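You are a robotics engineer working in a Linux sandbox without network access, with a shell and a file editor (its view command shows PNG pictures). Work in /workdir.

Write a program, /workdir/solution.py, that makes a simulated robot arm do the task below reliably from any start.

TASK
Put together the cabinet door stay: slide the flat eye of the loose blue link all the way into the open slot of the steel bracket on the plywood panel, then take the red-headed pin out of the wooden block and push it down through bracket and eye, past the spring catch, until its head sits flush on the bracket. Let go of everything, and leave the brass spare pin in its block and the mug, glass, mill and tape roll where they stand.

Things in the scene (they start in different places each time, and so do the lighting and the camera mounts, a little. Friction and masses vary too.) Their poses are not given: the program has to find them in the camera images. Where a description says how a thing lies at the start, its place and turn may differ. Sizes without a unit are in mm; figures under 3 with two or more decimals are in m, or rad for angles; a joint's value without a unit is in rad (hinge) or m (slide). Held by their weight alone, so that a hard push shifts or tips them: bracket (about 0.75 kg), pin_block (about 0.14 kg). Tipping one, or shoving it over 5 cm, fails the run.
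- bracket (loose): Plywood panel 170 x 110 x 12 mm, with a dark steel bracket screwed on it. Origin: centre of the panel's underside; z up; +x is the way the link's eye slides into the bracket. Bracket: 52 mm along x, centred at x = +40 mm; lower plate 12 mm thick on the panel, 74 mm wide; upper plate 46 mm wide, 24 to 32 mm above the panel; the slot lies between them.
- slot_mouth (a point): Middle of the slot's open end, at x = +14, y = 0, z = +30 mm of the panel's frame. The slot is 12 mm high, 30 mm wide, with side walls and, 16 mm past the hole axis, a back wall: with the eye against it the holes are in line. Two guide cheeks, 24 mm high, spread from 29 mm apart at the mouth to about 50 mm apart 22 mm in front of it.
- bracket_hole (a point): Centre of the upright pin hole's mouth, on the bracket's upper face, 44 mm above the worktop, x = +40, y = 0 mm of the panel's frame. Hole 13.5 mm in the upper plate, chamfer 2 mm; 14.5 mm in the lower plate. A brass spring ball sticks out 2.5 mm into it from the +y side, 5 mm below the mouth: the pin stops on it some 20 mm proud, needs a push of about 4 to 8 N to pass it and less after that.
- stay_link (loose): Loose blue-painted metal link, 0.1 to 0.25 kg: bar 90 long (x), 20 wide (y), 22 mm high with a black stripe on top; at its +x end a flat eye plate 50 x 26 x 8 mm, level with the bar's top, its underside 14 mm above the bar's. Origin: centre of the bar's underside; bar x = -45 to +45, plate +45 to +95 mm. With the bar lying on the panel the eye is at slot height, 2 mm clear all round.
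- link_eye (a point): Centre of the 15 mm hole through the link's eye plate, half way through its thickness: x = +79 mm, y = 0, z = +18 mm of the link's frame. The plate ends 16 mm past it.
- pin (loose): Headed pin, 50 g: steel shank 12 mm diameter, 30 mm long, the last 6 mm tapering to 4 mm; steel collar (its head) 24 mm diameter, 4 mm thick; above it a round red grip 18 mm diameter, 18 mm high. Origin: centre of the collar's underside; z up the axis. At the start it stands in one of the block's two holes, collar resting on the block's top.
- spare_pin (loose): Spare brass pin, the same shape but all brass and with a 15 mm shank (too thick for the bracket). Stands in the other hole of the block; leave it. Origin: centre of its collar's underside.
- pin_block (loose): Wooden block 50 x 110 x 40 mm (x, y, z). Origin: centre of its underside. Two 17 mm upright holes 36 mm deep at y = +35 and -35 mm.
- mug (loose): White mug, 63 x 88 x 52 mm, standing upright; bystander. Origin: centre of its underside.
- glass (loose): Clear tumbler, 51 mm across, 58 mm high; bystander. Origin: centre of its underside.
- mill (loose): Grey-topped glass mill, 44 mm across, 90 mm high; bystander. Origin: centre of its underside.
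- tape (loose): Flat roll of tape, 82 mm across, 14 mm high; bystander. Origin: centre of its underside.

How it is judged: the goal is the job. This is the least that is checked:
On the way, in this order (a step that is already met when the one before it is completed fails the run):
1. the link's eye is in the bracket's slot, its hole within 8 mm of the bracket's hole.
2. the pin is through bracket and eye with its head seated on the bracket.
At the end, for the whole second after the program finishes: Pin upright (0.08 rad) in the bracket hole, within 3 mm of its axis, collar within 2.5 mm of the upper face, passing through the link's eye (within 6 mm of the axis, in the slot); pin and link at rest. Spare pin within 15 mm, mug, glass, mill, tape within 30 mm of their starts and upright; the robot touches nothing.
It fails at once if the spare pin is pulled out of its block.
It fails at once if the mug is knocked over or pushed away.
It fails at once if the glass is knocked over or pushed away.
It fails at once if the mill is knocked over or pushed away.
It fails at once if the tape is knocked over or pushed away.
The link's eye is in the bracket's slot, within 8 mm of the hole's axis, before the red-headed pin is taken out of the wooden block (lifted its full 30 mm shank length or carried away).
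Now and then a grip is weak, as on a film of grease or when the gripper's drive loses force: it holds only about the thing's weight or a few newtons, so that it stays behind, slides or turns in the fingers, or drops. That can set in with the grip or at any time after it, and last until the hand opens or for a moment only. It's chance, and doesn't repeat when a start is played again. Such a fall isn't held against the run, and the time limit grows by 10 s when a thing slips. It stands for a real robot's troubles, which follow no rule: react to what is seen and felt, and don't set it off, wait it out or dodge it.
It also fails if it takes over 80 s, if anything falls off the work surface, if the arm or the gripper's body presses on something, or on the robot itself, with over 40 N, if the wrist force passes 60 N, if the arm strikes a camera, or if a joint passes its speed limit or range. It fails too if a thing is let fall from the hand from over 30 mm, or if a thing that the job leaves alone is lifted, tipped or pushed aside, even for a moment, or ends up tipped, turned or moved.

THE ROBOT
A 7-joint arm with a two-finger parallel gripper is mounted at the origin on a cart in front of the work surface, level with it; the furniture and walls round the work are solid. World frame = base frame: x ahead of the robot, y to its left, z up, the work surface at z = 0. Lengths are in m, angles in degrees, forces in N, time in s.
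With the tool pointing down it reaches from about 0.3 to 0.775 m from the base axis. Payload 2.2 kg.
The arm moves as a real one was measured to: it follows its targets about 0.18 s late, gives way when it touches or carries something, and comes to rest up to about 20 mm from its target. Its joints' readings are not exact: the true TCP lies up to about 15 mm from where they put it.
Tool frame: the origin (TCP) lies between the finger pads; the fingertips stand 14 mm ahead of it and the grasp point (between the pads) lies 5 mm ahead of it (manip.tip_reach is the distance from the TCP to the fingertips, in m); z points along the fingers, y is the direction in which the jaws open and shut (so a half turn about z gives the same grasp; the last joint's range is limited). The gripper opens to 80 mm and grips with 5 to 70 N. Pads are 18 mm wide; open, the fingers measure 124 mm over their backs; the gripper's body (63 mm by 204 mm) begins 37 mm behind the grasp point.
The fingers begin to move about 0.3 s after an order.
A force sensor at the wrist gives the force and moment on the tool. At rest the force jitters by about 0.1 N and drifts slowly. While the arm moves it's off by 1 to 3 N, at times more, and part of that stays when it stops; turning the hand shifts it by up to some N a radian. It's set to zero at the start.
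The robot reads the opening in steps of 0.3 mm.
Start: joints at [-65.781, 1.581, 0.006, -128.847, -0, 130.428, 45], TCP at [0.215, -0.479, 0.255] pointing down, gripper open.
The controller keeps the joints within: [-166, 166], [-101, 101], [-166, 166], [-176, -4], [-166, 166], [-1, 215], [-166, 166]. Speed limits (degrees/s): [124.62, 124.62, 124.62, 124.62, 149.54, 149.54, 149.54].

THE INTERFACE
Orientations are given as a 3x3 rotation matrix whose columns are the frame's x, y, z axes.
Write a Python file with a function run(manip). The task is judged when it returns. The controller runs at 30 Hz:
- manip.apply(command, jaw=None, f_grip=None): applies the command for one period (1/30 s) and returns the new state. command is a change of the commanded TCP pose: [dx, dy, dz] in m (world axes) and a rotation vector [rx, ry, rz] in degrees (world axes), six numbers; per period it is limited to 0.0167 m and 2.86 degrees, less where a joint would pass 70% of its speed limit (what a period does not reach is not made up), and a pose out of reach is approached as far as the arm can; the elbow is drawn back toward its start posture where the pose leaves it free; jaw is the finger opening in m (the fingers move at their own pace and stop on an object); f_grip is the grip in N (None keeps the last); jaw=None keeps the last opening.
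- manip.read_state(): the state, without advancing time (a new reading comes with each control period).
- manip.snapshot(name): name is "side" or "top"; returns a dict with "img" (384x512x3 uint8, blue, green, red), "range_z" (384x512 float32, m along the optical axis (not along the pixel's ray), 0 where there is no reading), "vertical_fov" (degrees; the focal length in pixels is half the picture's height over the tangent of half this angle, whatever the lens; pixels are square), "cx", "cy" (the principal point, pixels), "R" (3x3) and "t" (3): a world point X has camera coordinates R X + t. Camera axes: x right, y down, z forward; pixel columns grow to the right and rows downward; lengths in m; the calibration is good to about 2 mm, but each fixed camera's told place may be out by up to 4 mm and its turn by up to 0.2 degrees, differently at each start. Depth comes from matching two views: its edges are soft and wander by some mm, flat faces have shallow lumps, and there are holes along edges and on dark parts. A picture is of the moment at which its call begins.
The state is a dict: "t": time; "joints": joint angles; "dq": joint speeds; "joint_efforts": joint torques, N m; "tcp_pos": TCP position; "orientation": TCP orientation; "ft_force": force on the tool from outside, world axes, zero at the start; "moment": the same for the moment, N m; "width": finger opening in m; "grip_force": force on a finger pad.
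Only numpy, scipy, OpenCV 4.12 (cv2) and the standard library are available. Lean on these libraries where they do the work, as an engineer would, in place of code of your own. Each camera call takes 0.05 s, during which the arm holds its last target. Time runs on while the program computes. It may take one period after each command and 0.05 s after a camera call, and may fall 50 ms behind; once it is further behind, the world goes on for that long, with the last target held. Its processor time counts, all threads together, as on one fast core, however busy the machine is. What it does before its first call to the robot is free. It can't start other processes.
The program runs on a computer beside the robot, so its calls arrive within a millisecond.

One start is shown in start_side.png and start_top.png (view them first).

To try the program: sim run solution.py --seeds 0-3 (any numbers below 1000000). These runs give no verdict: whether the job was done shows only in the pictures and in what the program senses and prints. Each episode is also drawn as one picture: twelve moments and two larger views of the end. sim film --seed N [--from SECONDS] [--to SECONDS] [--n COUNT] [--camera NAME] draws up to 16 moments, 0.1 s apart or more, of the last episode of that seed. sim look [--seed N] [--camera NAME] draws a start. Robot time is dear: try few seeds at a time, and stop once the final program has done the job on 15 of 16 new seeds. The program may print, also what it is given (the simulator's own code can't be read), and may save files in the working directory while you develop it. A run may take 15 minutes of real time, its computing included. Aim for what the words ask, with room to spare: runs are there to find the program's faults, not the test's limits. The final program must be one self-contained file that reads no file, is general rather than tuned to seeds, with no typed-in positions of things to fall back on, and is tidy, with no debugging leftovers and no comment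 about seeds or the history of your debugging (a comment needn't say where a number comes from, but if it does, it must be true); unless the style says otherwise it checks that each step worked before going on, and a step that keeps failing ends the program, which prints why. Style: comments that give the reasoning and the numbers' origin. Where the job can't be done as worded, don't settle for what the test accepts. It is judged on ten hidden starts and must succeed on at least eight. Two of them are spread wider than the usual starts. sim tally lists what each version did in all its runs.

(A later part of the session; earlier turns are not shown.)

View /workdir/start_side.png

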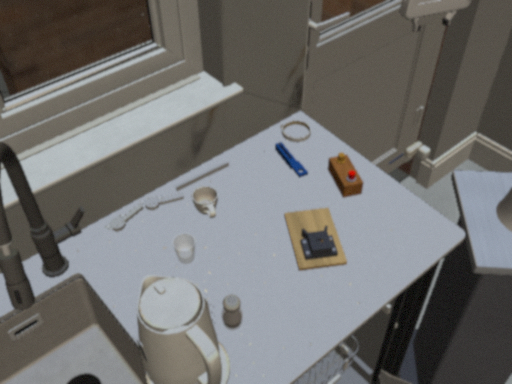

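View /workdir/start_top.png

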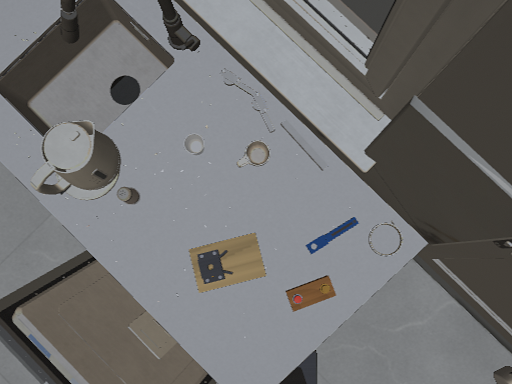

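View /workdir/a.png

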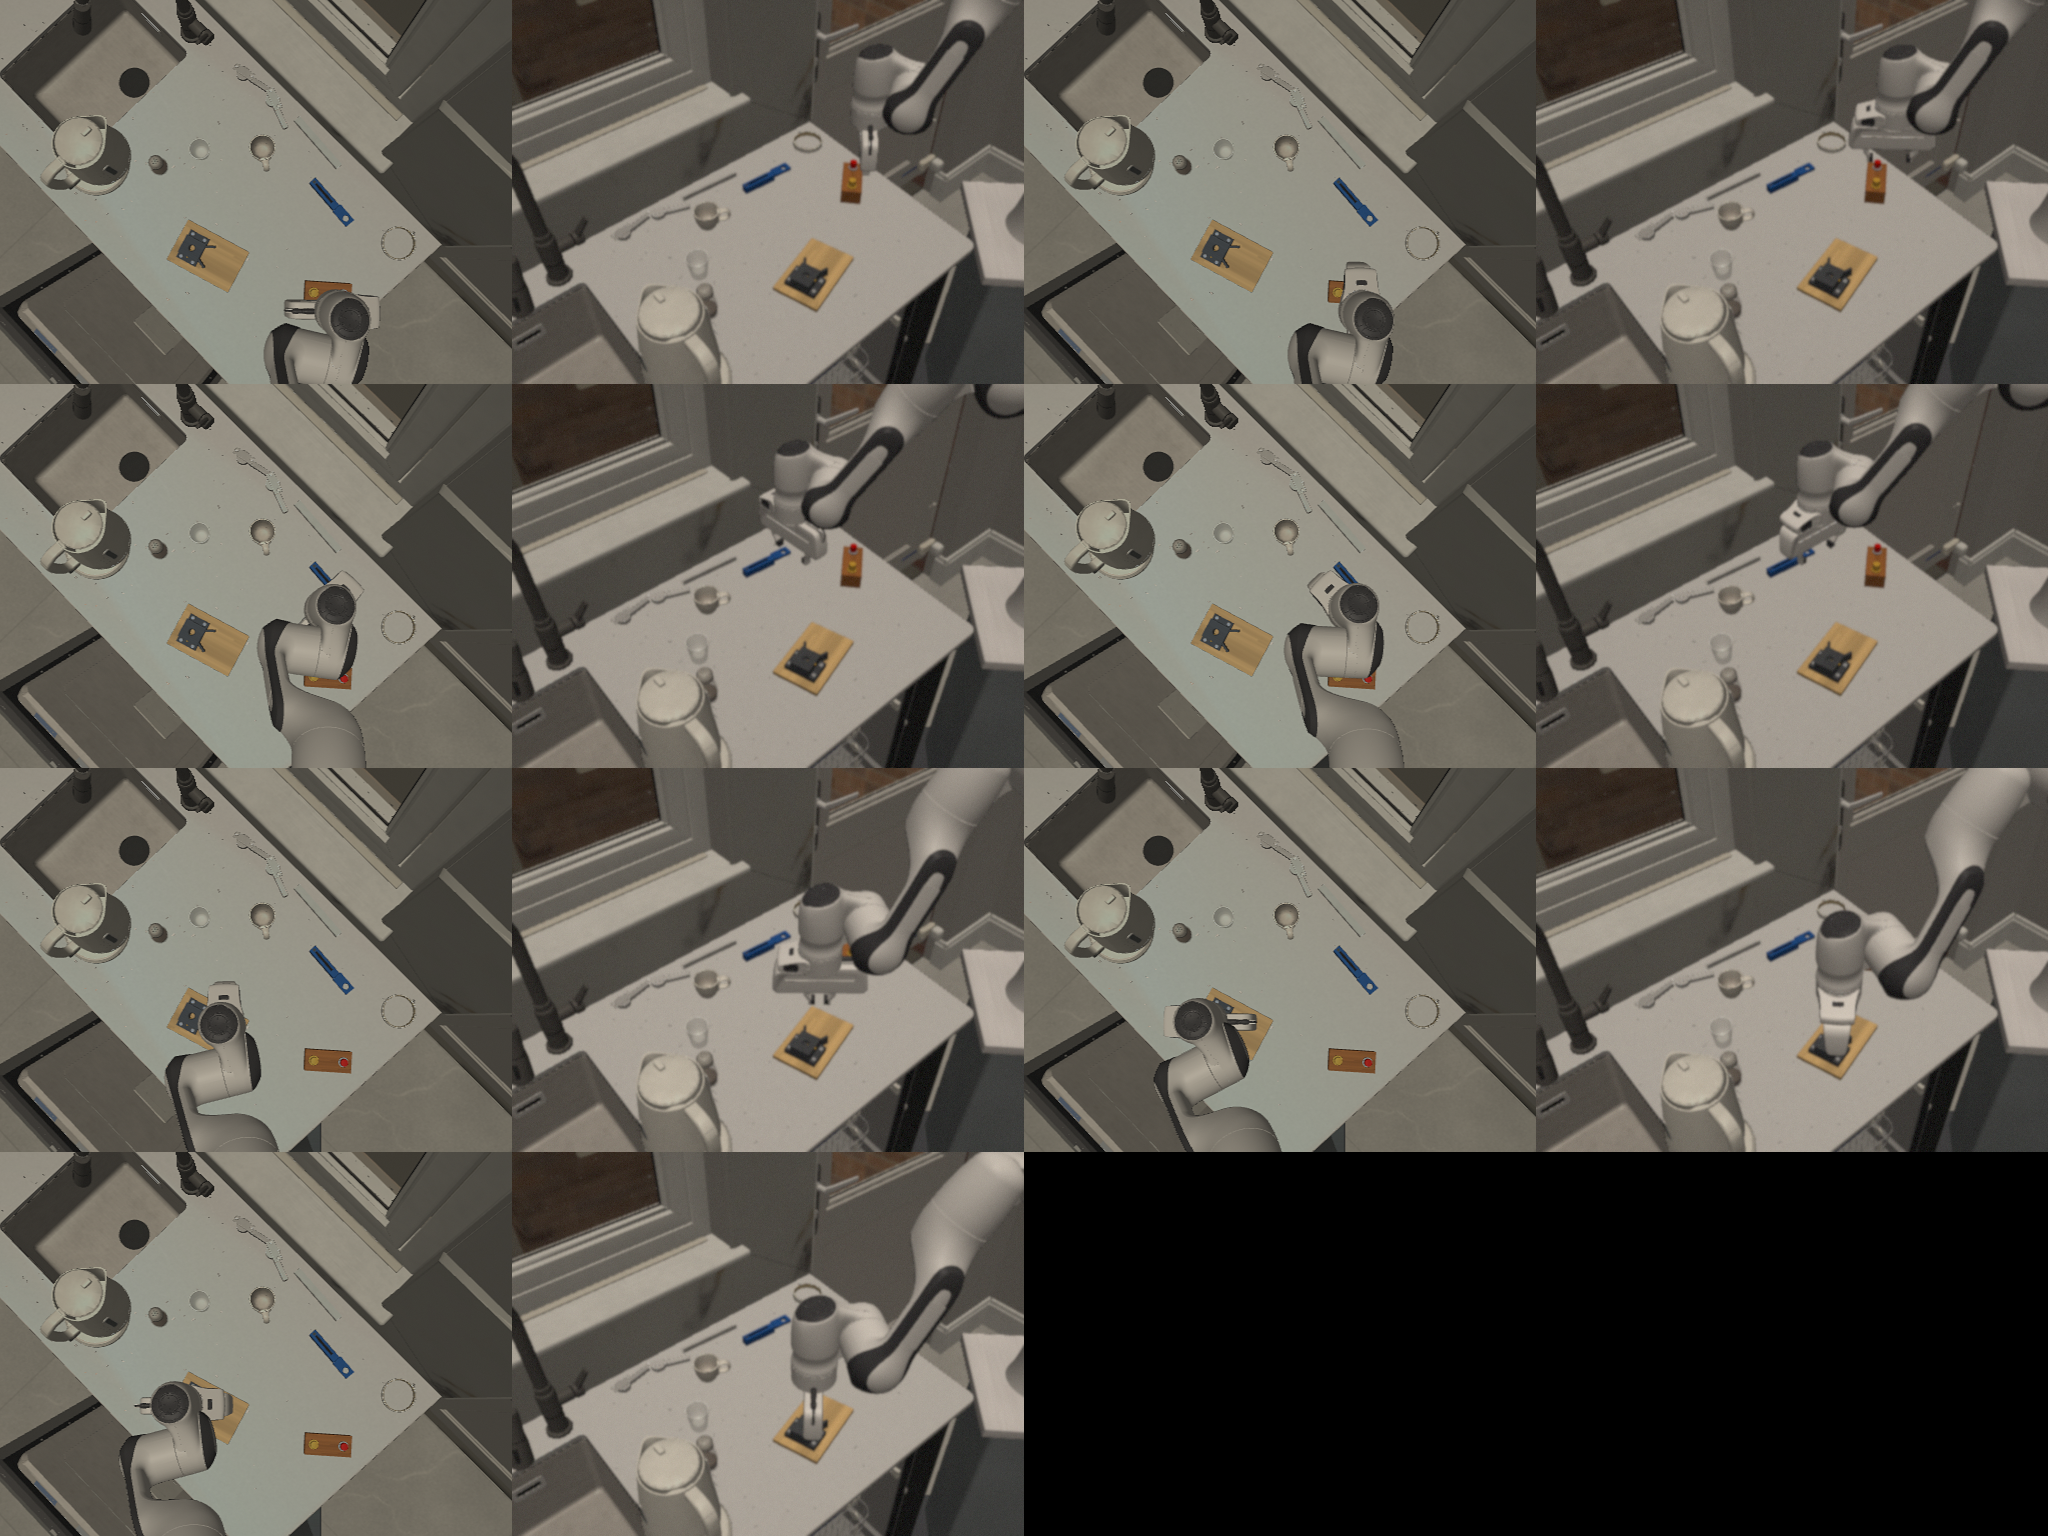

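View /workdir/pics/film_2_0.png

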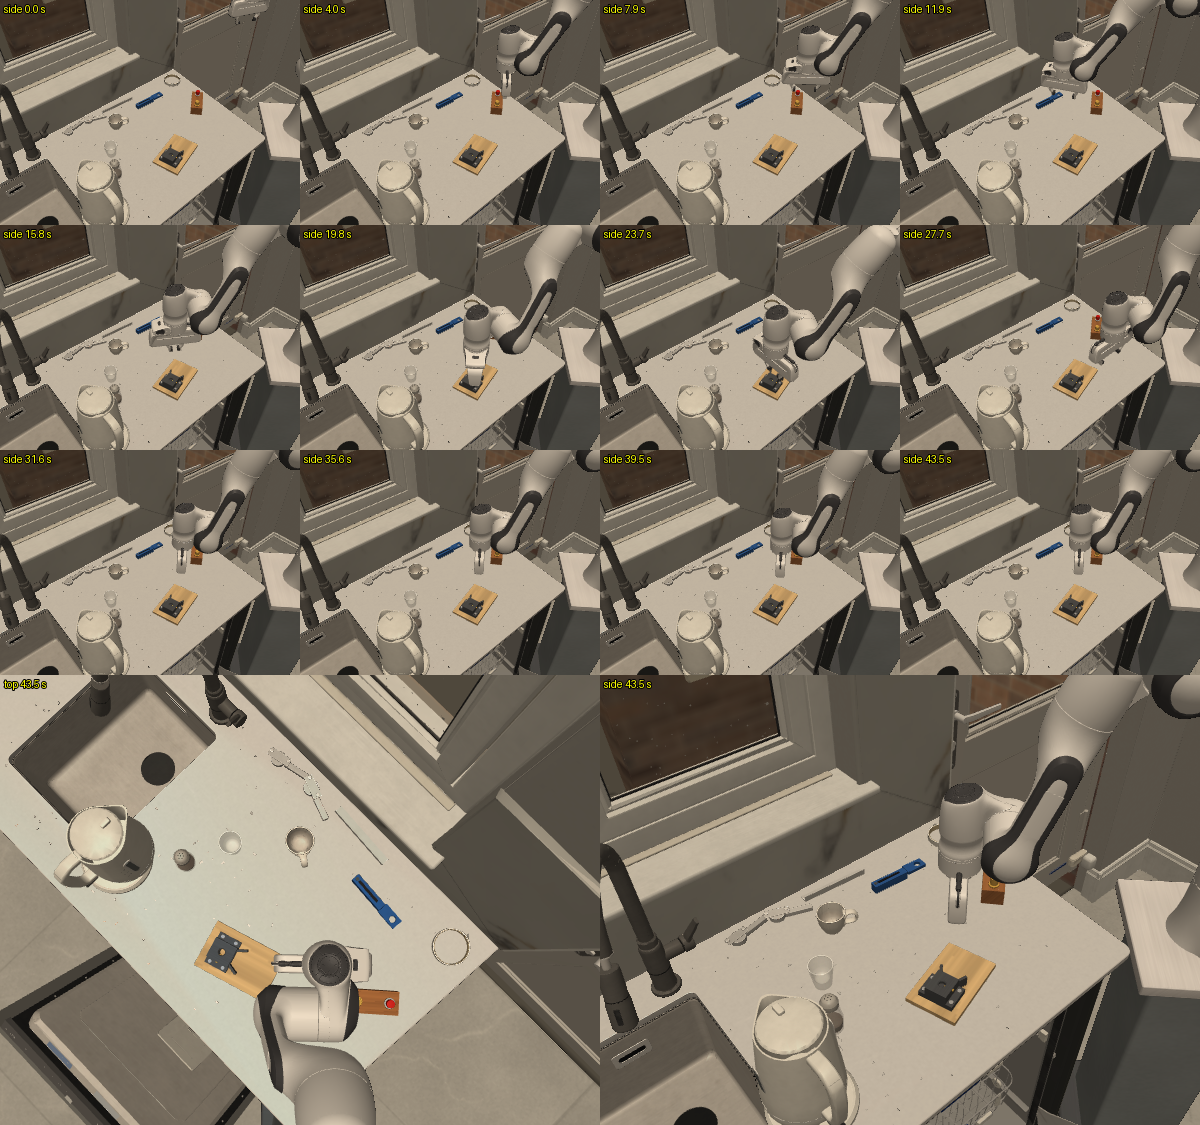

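```bash
cd /workdir; rm d/e1.pkl; cat > kin.py <<'E'
import numpy as np
DH=[(0,.333,0),(0,0,-90),(0,.316,90),(.0825,0,90),(-.0825,.384,-90),(0,0,90),(.088,0,90)]
def frames(q):
    T=np.eye(4);out=[]
    for (a,d,al),t in zip(DH,np.radians(q)):
        ca,sa=np.cos(np.radians(al)),np.sin(np.radians(al));c,s=np.cos(t),np.sin(t)
        T=T@np.array([[c,-s,0,a],[s*ca,c*ca,-sa,-d*sa],[s*sa,c*sa,ca,d*ca],[0,0,0,1]]);out.append(T)
    c=np.sqrt(.5)
    out.append(T@np.array([[c,c,0,0],[-c,c,0,0],[0,0,1,.2054],[0,0,0,1]]))
    return out
def jac(q):
    F=frames(q);p=F[-1][:3,3]
    return np.array([np.r_[np.cross(T[:3,2],p-T[:3,3]),T[:3,2]] for T in F[:7]]).T
def cloud(f,z=None):
    z=f['range_z'] if z is None else z;F=192/np.tan(np.radians(f['vertical_fov'])/2)
    v,u=np.mgrid[:384,:512]
    P=np.stack([(u-f['cx'])/F*z,(v-f['cy'])/F*z,z],-1)
    return (P-f['t'])@f['R'], z>0
E
cat > a2.py <<'E'
import pickle,numpy as np,cv2
from kin import *
from scipy.spatial.transform import Rotation as Ro
np.set_printoptions(precision=2,suppress=True,linewidth=200)
log,shots=pickle.load(open('d/e1b.pkl','rb'))
for s in log[::200]:
    T=frames(s['joints'])[-1];print((T[:3,3]-s['tcp_pos'])*1e3,abs(T[:3,:3]-s['orientation']).max())
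rows=[]
for k in (1,2,4,5,6):
    sh=shots[k];row=[]
    for n in('side','top'):
        Z=np.array([f['range_z'] for f in sh[n]]);z=np.where((Z>0).all(0),Z.mean(0),0)
        X,ok=cloud(sh[n][0],z);P=(X[ok]-sh['s']['tcp_pos'])@sh['s']['orientation'];c=sh[n][0]['img'][ok]
        m=(abs(P[:,0])<.09)&(abs(P[:,1])<.13)&(P[:,2]<.03)&(P[:,2]>-.34);P=P[m];c=c[m]
        for a,b,w in((0,2,200),(1,2,280)):
            im=np.full((380,w,3),(90,40,0),np.uint8)
            for g in range(-400,400,20):
                cv2.line(im,(w//2+g,0),(w//2+g,380),(120,70,0) if g else (0,0,255));cv2.line(im,(0,345+g),(w,345+g),(120,70,0) if g else (0,0,255))
            for p,cc in zip(P,c): cv2.circle(im,(int(w/2+p[a]*1e3),int(345+p[b]*1e3)),1,[min(255,int(x*1.4)) for x in cc],-1)
            row.append(im)
    rows.append(np.hstack(row))
rows.append(rows[0]*0)
cv2.imwrite('a.png',np.vstack([np.hstack(rows[i:i+2]) for i in (0,2,4)]))
sh=shots[5];im=np.mean([f['img'] for f in sh['side']],0).astype(np.uint8)[100:310,230:440]
X,ok=cloud(sh['side'][0]);h=cv2.applyColorMap(np.clip((X[...,1]-.05)/.2*255,0,255).astype(np.uint8),cv2.COLORMAP_JET);h[~ok]=0
im2=sh['top'][0]['img'][170:380,130:340]
cv2.imwrite('b.png',cv2.resize(np.hstack([im,h[100:310,230:440],im2]),None,fx=3.2,fy=3.2,interpolation=0))
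E
python3 a2.py
```

View /workdir/a.png

View /workdir/b.png

```text
[ 0.  -0.   0.2] 1.054853268844802e-06
[ 0.  -0.   0.2] 1.156560537583784e-06
[ 0.  -0.   0.2] 8.919523504236082e-07
[ 0.  -0.   0.2] 9.510984911864639e-07
[0.  0.  0.2] 9.942356465897362e-07
[ 0.  -0.   0.2] 1.1566532798022028e-06
[-0.  -0.   0.2] 1.1564610927217167e-06
```

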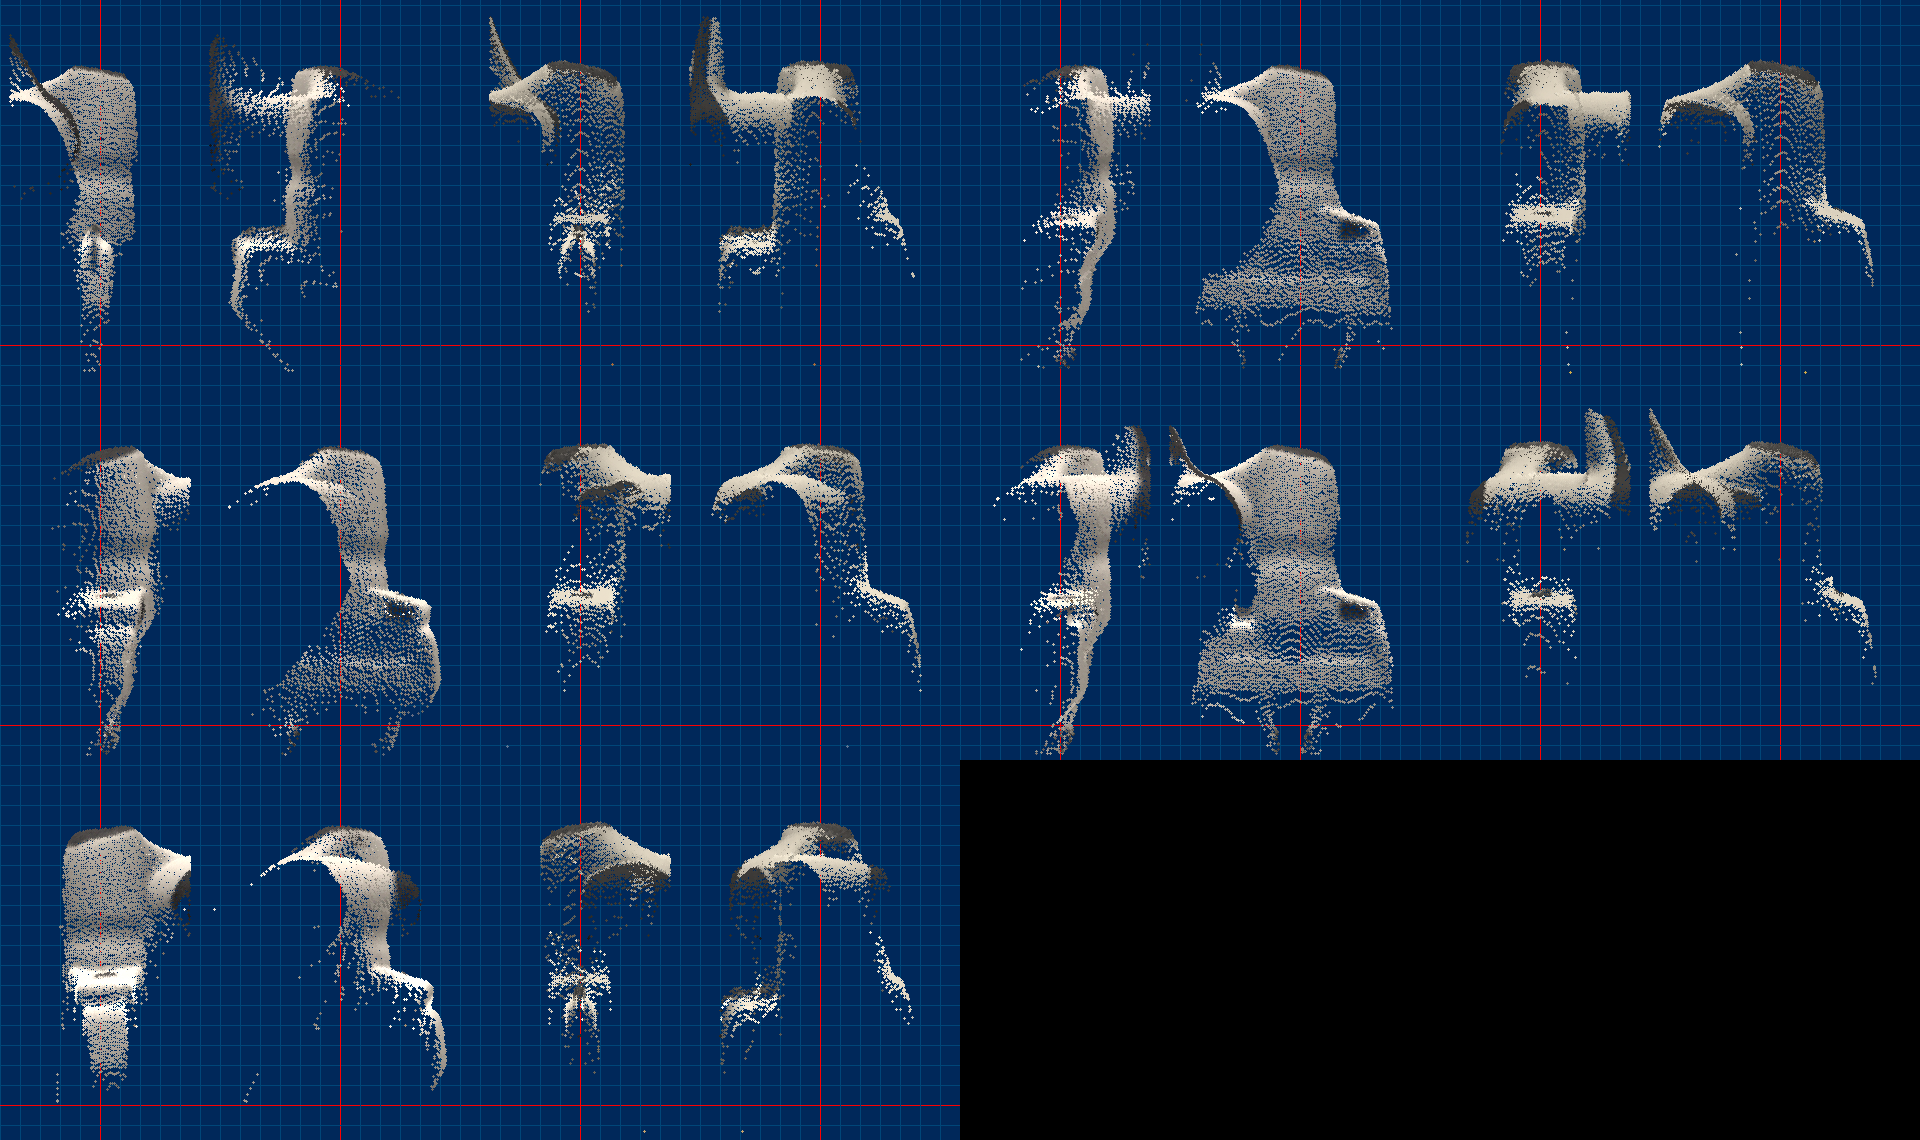

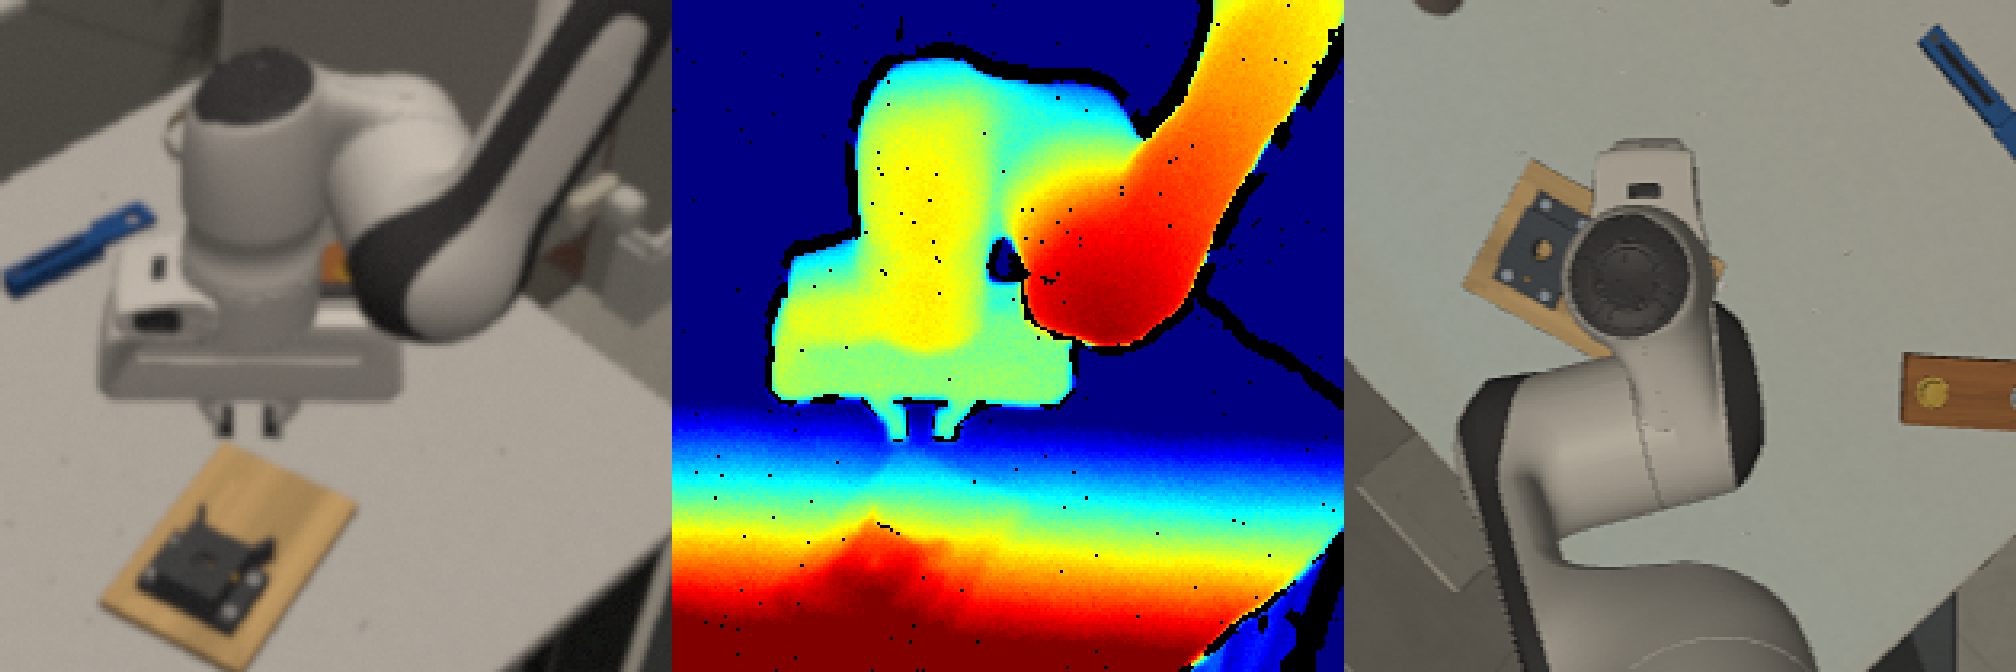

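```bash
cd /workdir; mkdir -p L; time (for s in $(seq 0 119); do p=$(sim look --seed $s --camera top | awk '{print $2}'); mv $p L/$s.png || break; done); ls L | wc -l; sim tally
```

```bash
cd /workdir; cat > a3.py <<'E'
import pickle,numpy as np,cv2
from kin import *
log,shots=pickle.load(open('d/e1b.pkl','rb'))
sh=shots[0];rows=[]
for n,boxes in (('top',[(160,210),(290,160),(280,250),(220,110)]),('side',[(250,230),(210,130),(295,130),(160,190)])):
    im=np.mean([f['img'] for f in sh[n]],0).astype(np.uint8)
    rows.append(np.hstack([im[y:y+90,x:x+90] for x,y in boxes]))
cv2.imwrite('b.png',cv2.resize(np.vstack(rows),None,fx=5,fy=5,interpolation=0))
Z=np.array([f['range_z'] for f in sh['top']]);z=np.where((Z>0).all(0),Z.mean(0),0);X,ok=cloud(sh['top'][0],z)
np.set_printoptions(linewidth=250)
h=np.where(ok,X[...,2]*1e3,-9).round().astype(int)
print('mug',h[147,246:282]);print('glass',h[149,184:216]);print('mill',h[162,142:172]);print('block',h[293,298:358]);print('panel',h[248,164:230])
Z=np.array([f['range_z'] for f in sh['side']]);z=np.where((Z>0).all(0),Z.mean(0),0);X,ok=cloud(sh['side'][0],z)
P=X[ok];d=(P[:,0]-.7)*.72-(P[:,1]+.19)*.695;t=(P[:,0]-.7)*.695+(P[:,1]+.19)*.72
for lo,hi in((.05,.15),(-.15,-.05)):
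  for zz in np.arange(.02,.3,.02):
    m=(t>lo)&(t<hi)&(abs(P[:,2]-zz)<.01)&(d>-.03)&(d<.2)
    if m.any():print(lo,round(zz,2),np.percentile(d[m],[3,50]).round(3))
E
python3 a3.py
```

View /workdir/b.png

```text
120
version 1, grab.py: 1 runs, on seeds 0; peak wrist force 0 N, highest fall 0 mm, largest shift of a thing to be left alone 0 mm
version 2, exp1.py: 1 runs, on seeds 0; peak wrist force 8 N, highest fall 0 mm, largest shift of a thing to be left alone 0 mm
The program as it stands hasn't run.

real	5m2.636s
user	0m4.029s
sys	0m1.197s
```

```text
mug [-2  1 11 21 27 26 18 17 13  9  8  8  3  2  0  6  2  5  6  4  7  8 10 14 19 21 34 30 22 13  5 -2 -1 -2 -1 -2]
glass [-9 -3  1 13 29 39 44 37 32 26 23 17 18 13 10 12 12 13 13 14 -9 13 19 20 31 -9 24 12  1  0  2 -1]
mill [-1 -2  3  8 -9 -9 -9 75 82 86 86 87 85 84 82 83 83 81 81 75 69 59 48 36 23 12  3  1 -1  1]
block [ 1 -2  0  2  7 19 31 35 36 40 46 52 55 58 63 60 58 56 49 43 39 36 36 35 37 37 37 36 37 35 38 36 35 41 36 39 39 40 39 40 40 44 51 55 58 58 63 59 57 52 47 36 25 17  7  3  1  0 -3 -1]
panel [ 0 -3 -2  0 -3  0  5  7  8  7 11 12 16 19 27 36 42 43 45 41 41 41 39 38 29 24 20 17 25 32 39 43 43 45 43 42 42 41 39 35 30 24 18 -9 20 18 18 19 20 21 16 16 14 15 11 12  9  9  7 12 10 13 11 13 12 13]
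0.05 0.02 [0.027 0.031]
0.05 0.04 [0.029 0.032]
0.05 0.06 [0.03  0.033]
0.05 0.08 [0.03  0.034]
0.05 0.1 [0.032 0.035]
0.05 0.12 [0.032 0.035]
0.05 0.14 [0.031 0.034]
0.05 0.16 [0.018 0.028]
0.05 0.18 [0.005 0.009]
0.05 0.2 [0.007 0.068]
0.05 0.22 [0.122 0.126]
0.05 0.24 [0.121 0.127]
0.05 0.26 [0.12  0.124]
0.05 0.28 [0.119 0.123]
-0.15 0.02 [0.028 0.031]
-0.15 0.04 [0.029 0.031]
-0.15 0.06 [0.028 0.031]
-0.15 0.08 [0.028 0.031]
-0.15 0.1 [0.028 0.032]
-0.15 0.12 [0.029 0.033]
-0.15 0.14 [0.03  0.034]
-0.15 0.16 [0.03  0.033]
-0.15 0.18 [0.028 0.032]
-0.15 0.2 [0.026 0.031]
-0.15 0.22 [0.027 0.031]
-0.15 0.24 [0.026 0.031]
-0.15 0.26 [0.026 0.03 ]
-0.15 0.28 [0.026 0.029]
```

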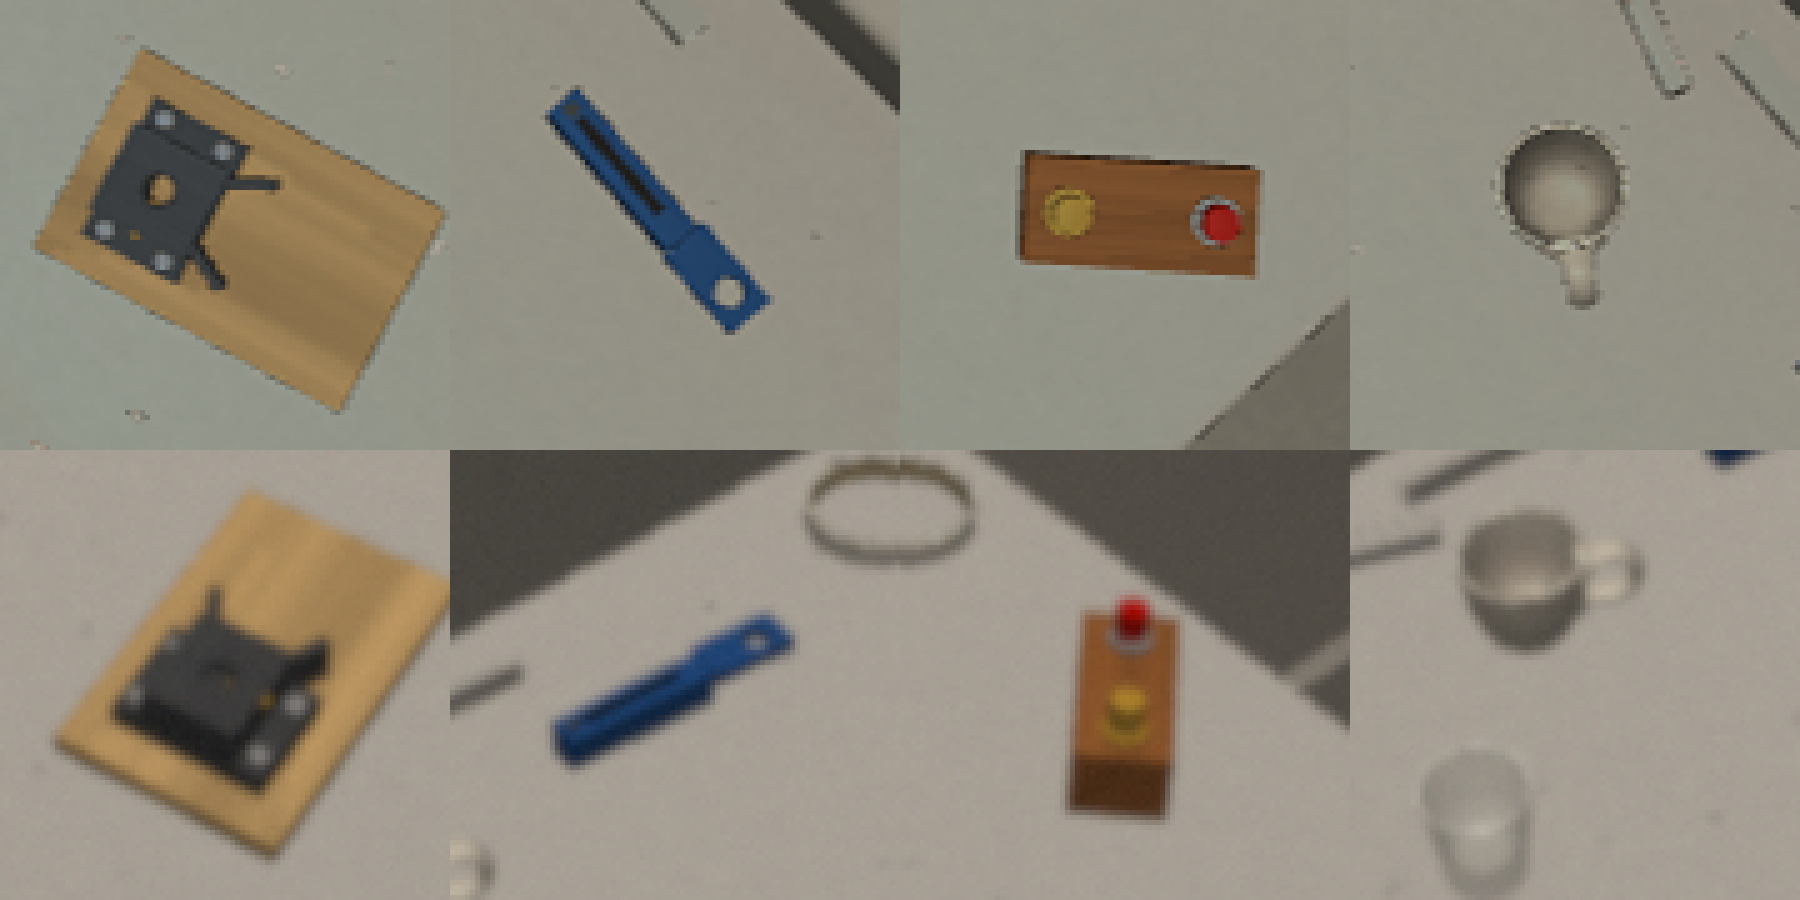

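```bash
cd /workdir; cat > a4.py <<'E'
import pickle,numpy as np,cv2
from kin import *
from scipy.spatial.transform import Rotation as Ro
np.set_printoptions(precision=3,suppress=True,linewidth=200)
log,shots=pickle.load(open('d/e1b.pkl','rb'))
idx=[0,1,3,4,5,6];E=[]
for s in log:
    e=np.r_[s['cp']-s['tcp_pos'],Ro.from_matrix(s['cR']@s['orientation'].T).as_rotvec()]
    E.append(np.degrees(np.linalg.solve(jac(s['joints'])[:,idx],e)))
E=np.array(E);Q=np.array([s['joints'] for s in log]);V=np.array([s['dq'] for s in log]);t=np.array([s['t'] for s in log])
im=np.full((1200,1900,3),255,np.uint8)
for k,j in enumerate(idx):
    m=(abs(V[:,j])>.5)&(t>5)
    if j in(0,4,6): m&=(abs(V[:,2])<1.)
    A=np.c_[np.sign(V[m,j]),V[m,j],np.ones(m.sum())];c=np.linalg.lstsq(A,E[m,k],rcond=None)[0]
    print(j+1,m.sum(),c,(E[m,k]-A@c).std())
    y0=100+200*k;cv2.line(im,(0,y0),(1900,y0),(0,0,0))
    for g in(-1,-.5,.5,1):cv2.line(im,(0,int(y0+g*70)),(1900,int(y0+g*70)),(220,220,220))
    for val,col in((E[:,k],(0,0,255)),(V[:,j]*.18,(255,0,0))):
        cv2.polylines(im,[np.c_[t*43,y0-np.clip(val,-1.4,1.4)*70].astype(np.int32)],False,col)
cv2.imwrite('a.png',im)
for i in range(1140,1170):print(round(t[i],2),E[i],V[i,idx],log[i]['moment'])
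E
python3 a4.py | head -20
```

View /workdir/a.png

```text
1 72 [ 0.213  0.111 -0.18 ] 0.25582992671957333
2 387 [ 1.068  0.241 -0.581] 0.5941160200518776
4 320 [ 1.349  0.221 -0.108] 0.6976529383640591
5 25 [ 0.137  0.129 -0.194] 0.21339070644031655
6 331 [ 1.025  0.214 -0.263] 0.314366763227287
7 150 [0.802 0.183 0.093] 0.812952971454535
41.03 [-0.507  1.448  1.315 -0.765  0.644 -0.942] [-0.012  0.011 -0.037  0.031 -0.006 -0.001] [ 0.009  0.71  -0.008]
41.07 [-0.507  1.448  1.315 -0.765  0.644 -0.942] [-0.045 -0.022  0.005  0.001  0.035  0.031] [ 0.008  0.693 -0.006]
41.1 [-0.507  1.448  1.315 -0.765  0.644 -0.942] [-0.02  -0.011  0.035  0.008 -0.02  -0.004] [ 0.003  0.698 -0.   ]
41.13 [-0.507  1.448  1.315 -0.764  0.644 -0.942] [ 0.024 -0.005 -0.017 -0.013  0.003  0.014] [-0.006  0.698 -0.006]
41.17 [-0.507  1.448  1.315 -0.765  0.644 -0.942] [ 0.012 -0.031 -0.014 -0.012 -0.021 -0.041] [0.009 0.698 0.004]
41.2 [-0.507  1.448  1.315 -0.764  0.644 -0.942] [-0.02   0.035 -0.026  0.034 -0.005 -0.034] [-0.     0.703 -0.008]
41.53 [-0.507  1.437  1.312 -0.765  0.636 -0.942] [ 0.007 -0.013 -0.022  0.015  0.009  0.01 ] [ 0.009  0.704 -0.013]
41.57 [-0.507  1.403  1.301 -0.766  0.613 -0.941] [ 0.006  0.011  0.008 -0.021  0.02  -0.013] [ 0.005  0.701 -0.008]
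41.6 [-0.508  1.348  1.284 -0.768  0.576 -0.939] [-0.006 -0.014  0.011 -0.031  0.017  0.01 ] [-0.002  0.697  0.005]
41.63 [-0.508  1.273  1.26  -0.771  0.524 -0.937] [-0.028  0.006  0.01  -0.008  0.027 -0.03 ] [ 0.004  0.694 -0.003]
41.67 [-0.509  1.178  1.23  -0.774  0.46  -0.934] [-0.001  0.038  0.003 -0.012 -0.    -0.009] [ 0.004  0.693 -0.005]
41.7 [-0.509  1.066  1.195 -0.779  0.383 -0.93 ] [ 0.029 -0.039  0.018 -0.046  0.013  0.003] [ 0.003  0.69  -0.007]
41.73 [-0.51   0.937  1.154 -0.783  0.295 -0.926] [-0.02   0.001 -0.034  0.008 -0.018  0.003] [ 0.006  0.697 -0.002]
41.77 [-0.511  0.791  1.108 -0.789  0.195 -0.922] [ 0.013 -0.043 -0.026  0.016  0.002  0.02 ] [ 0.01   0.694 -0.002]
```

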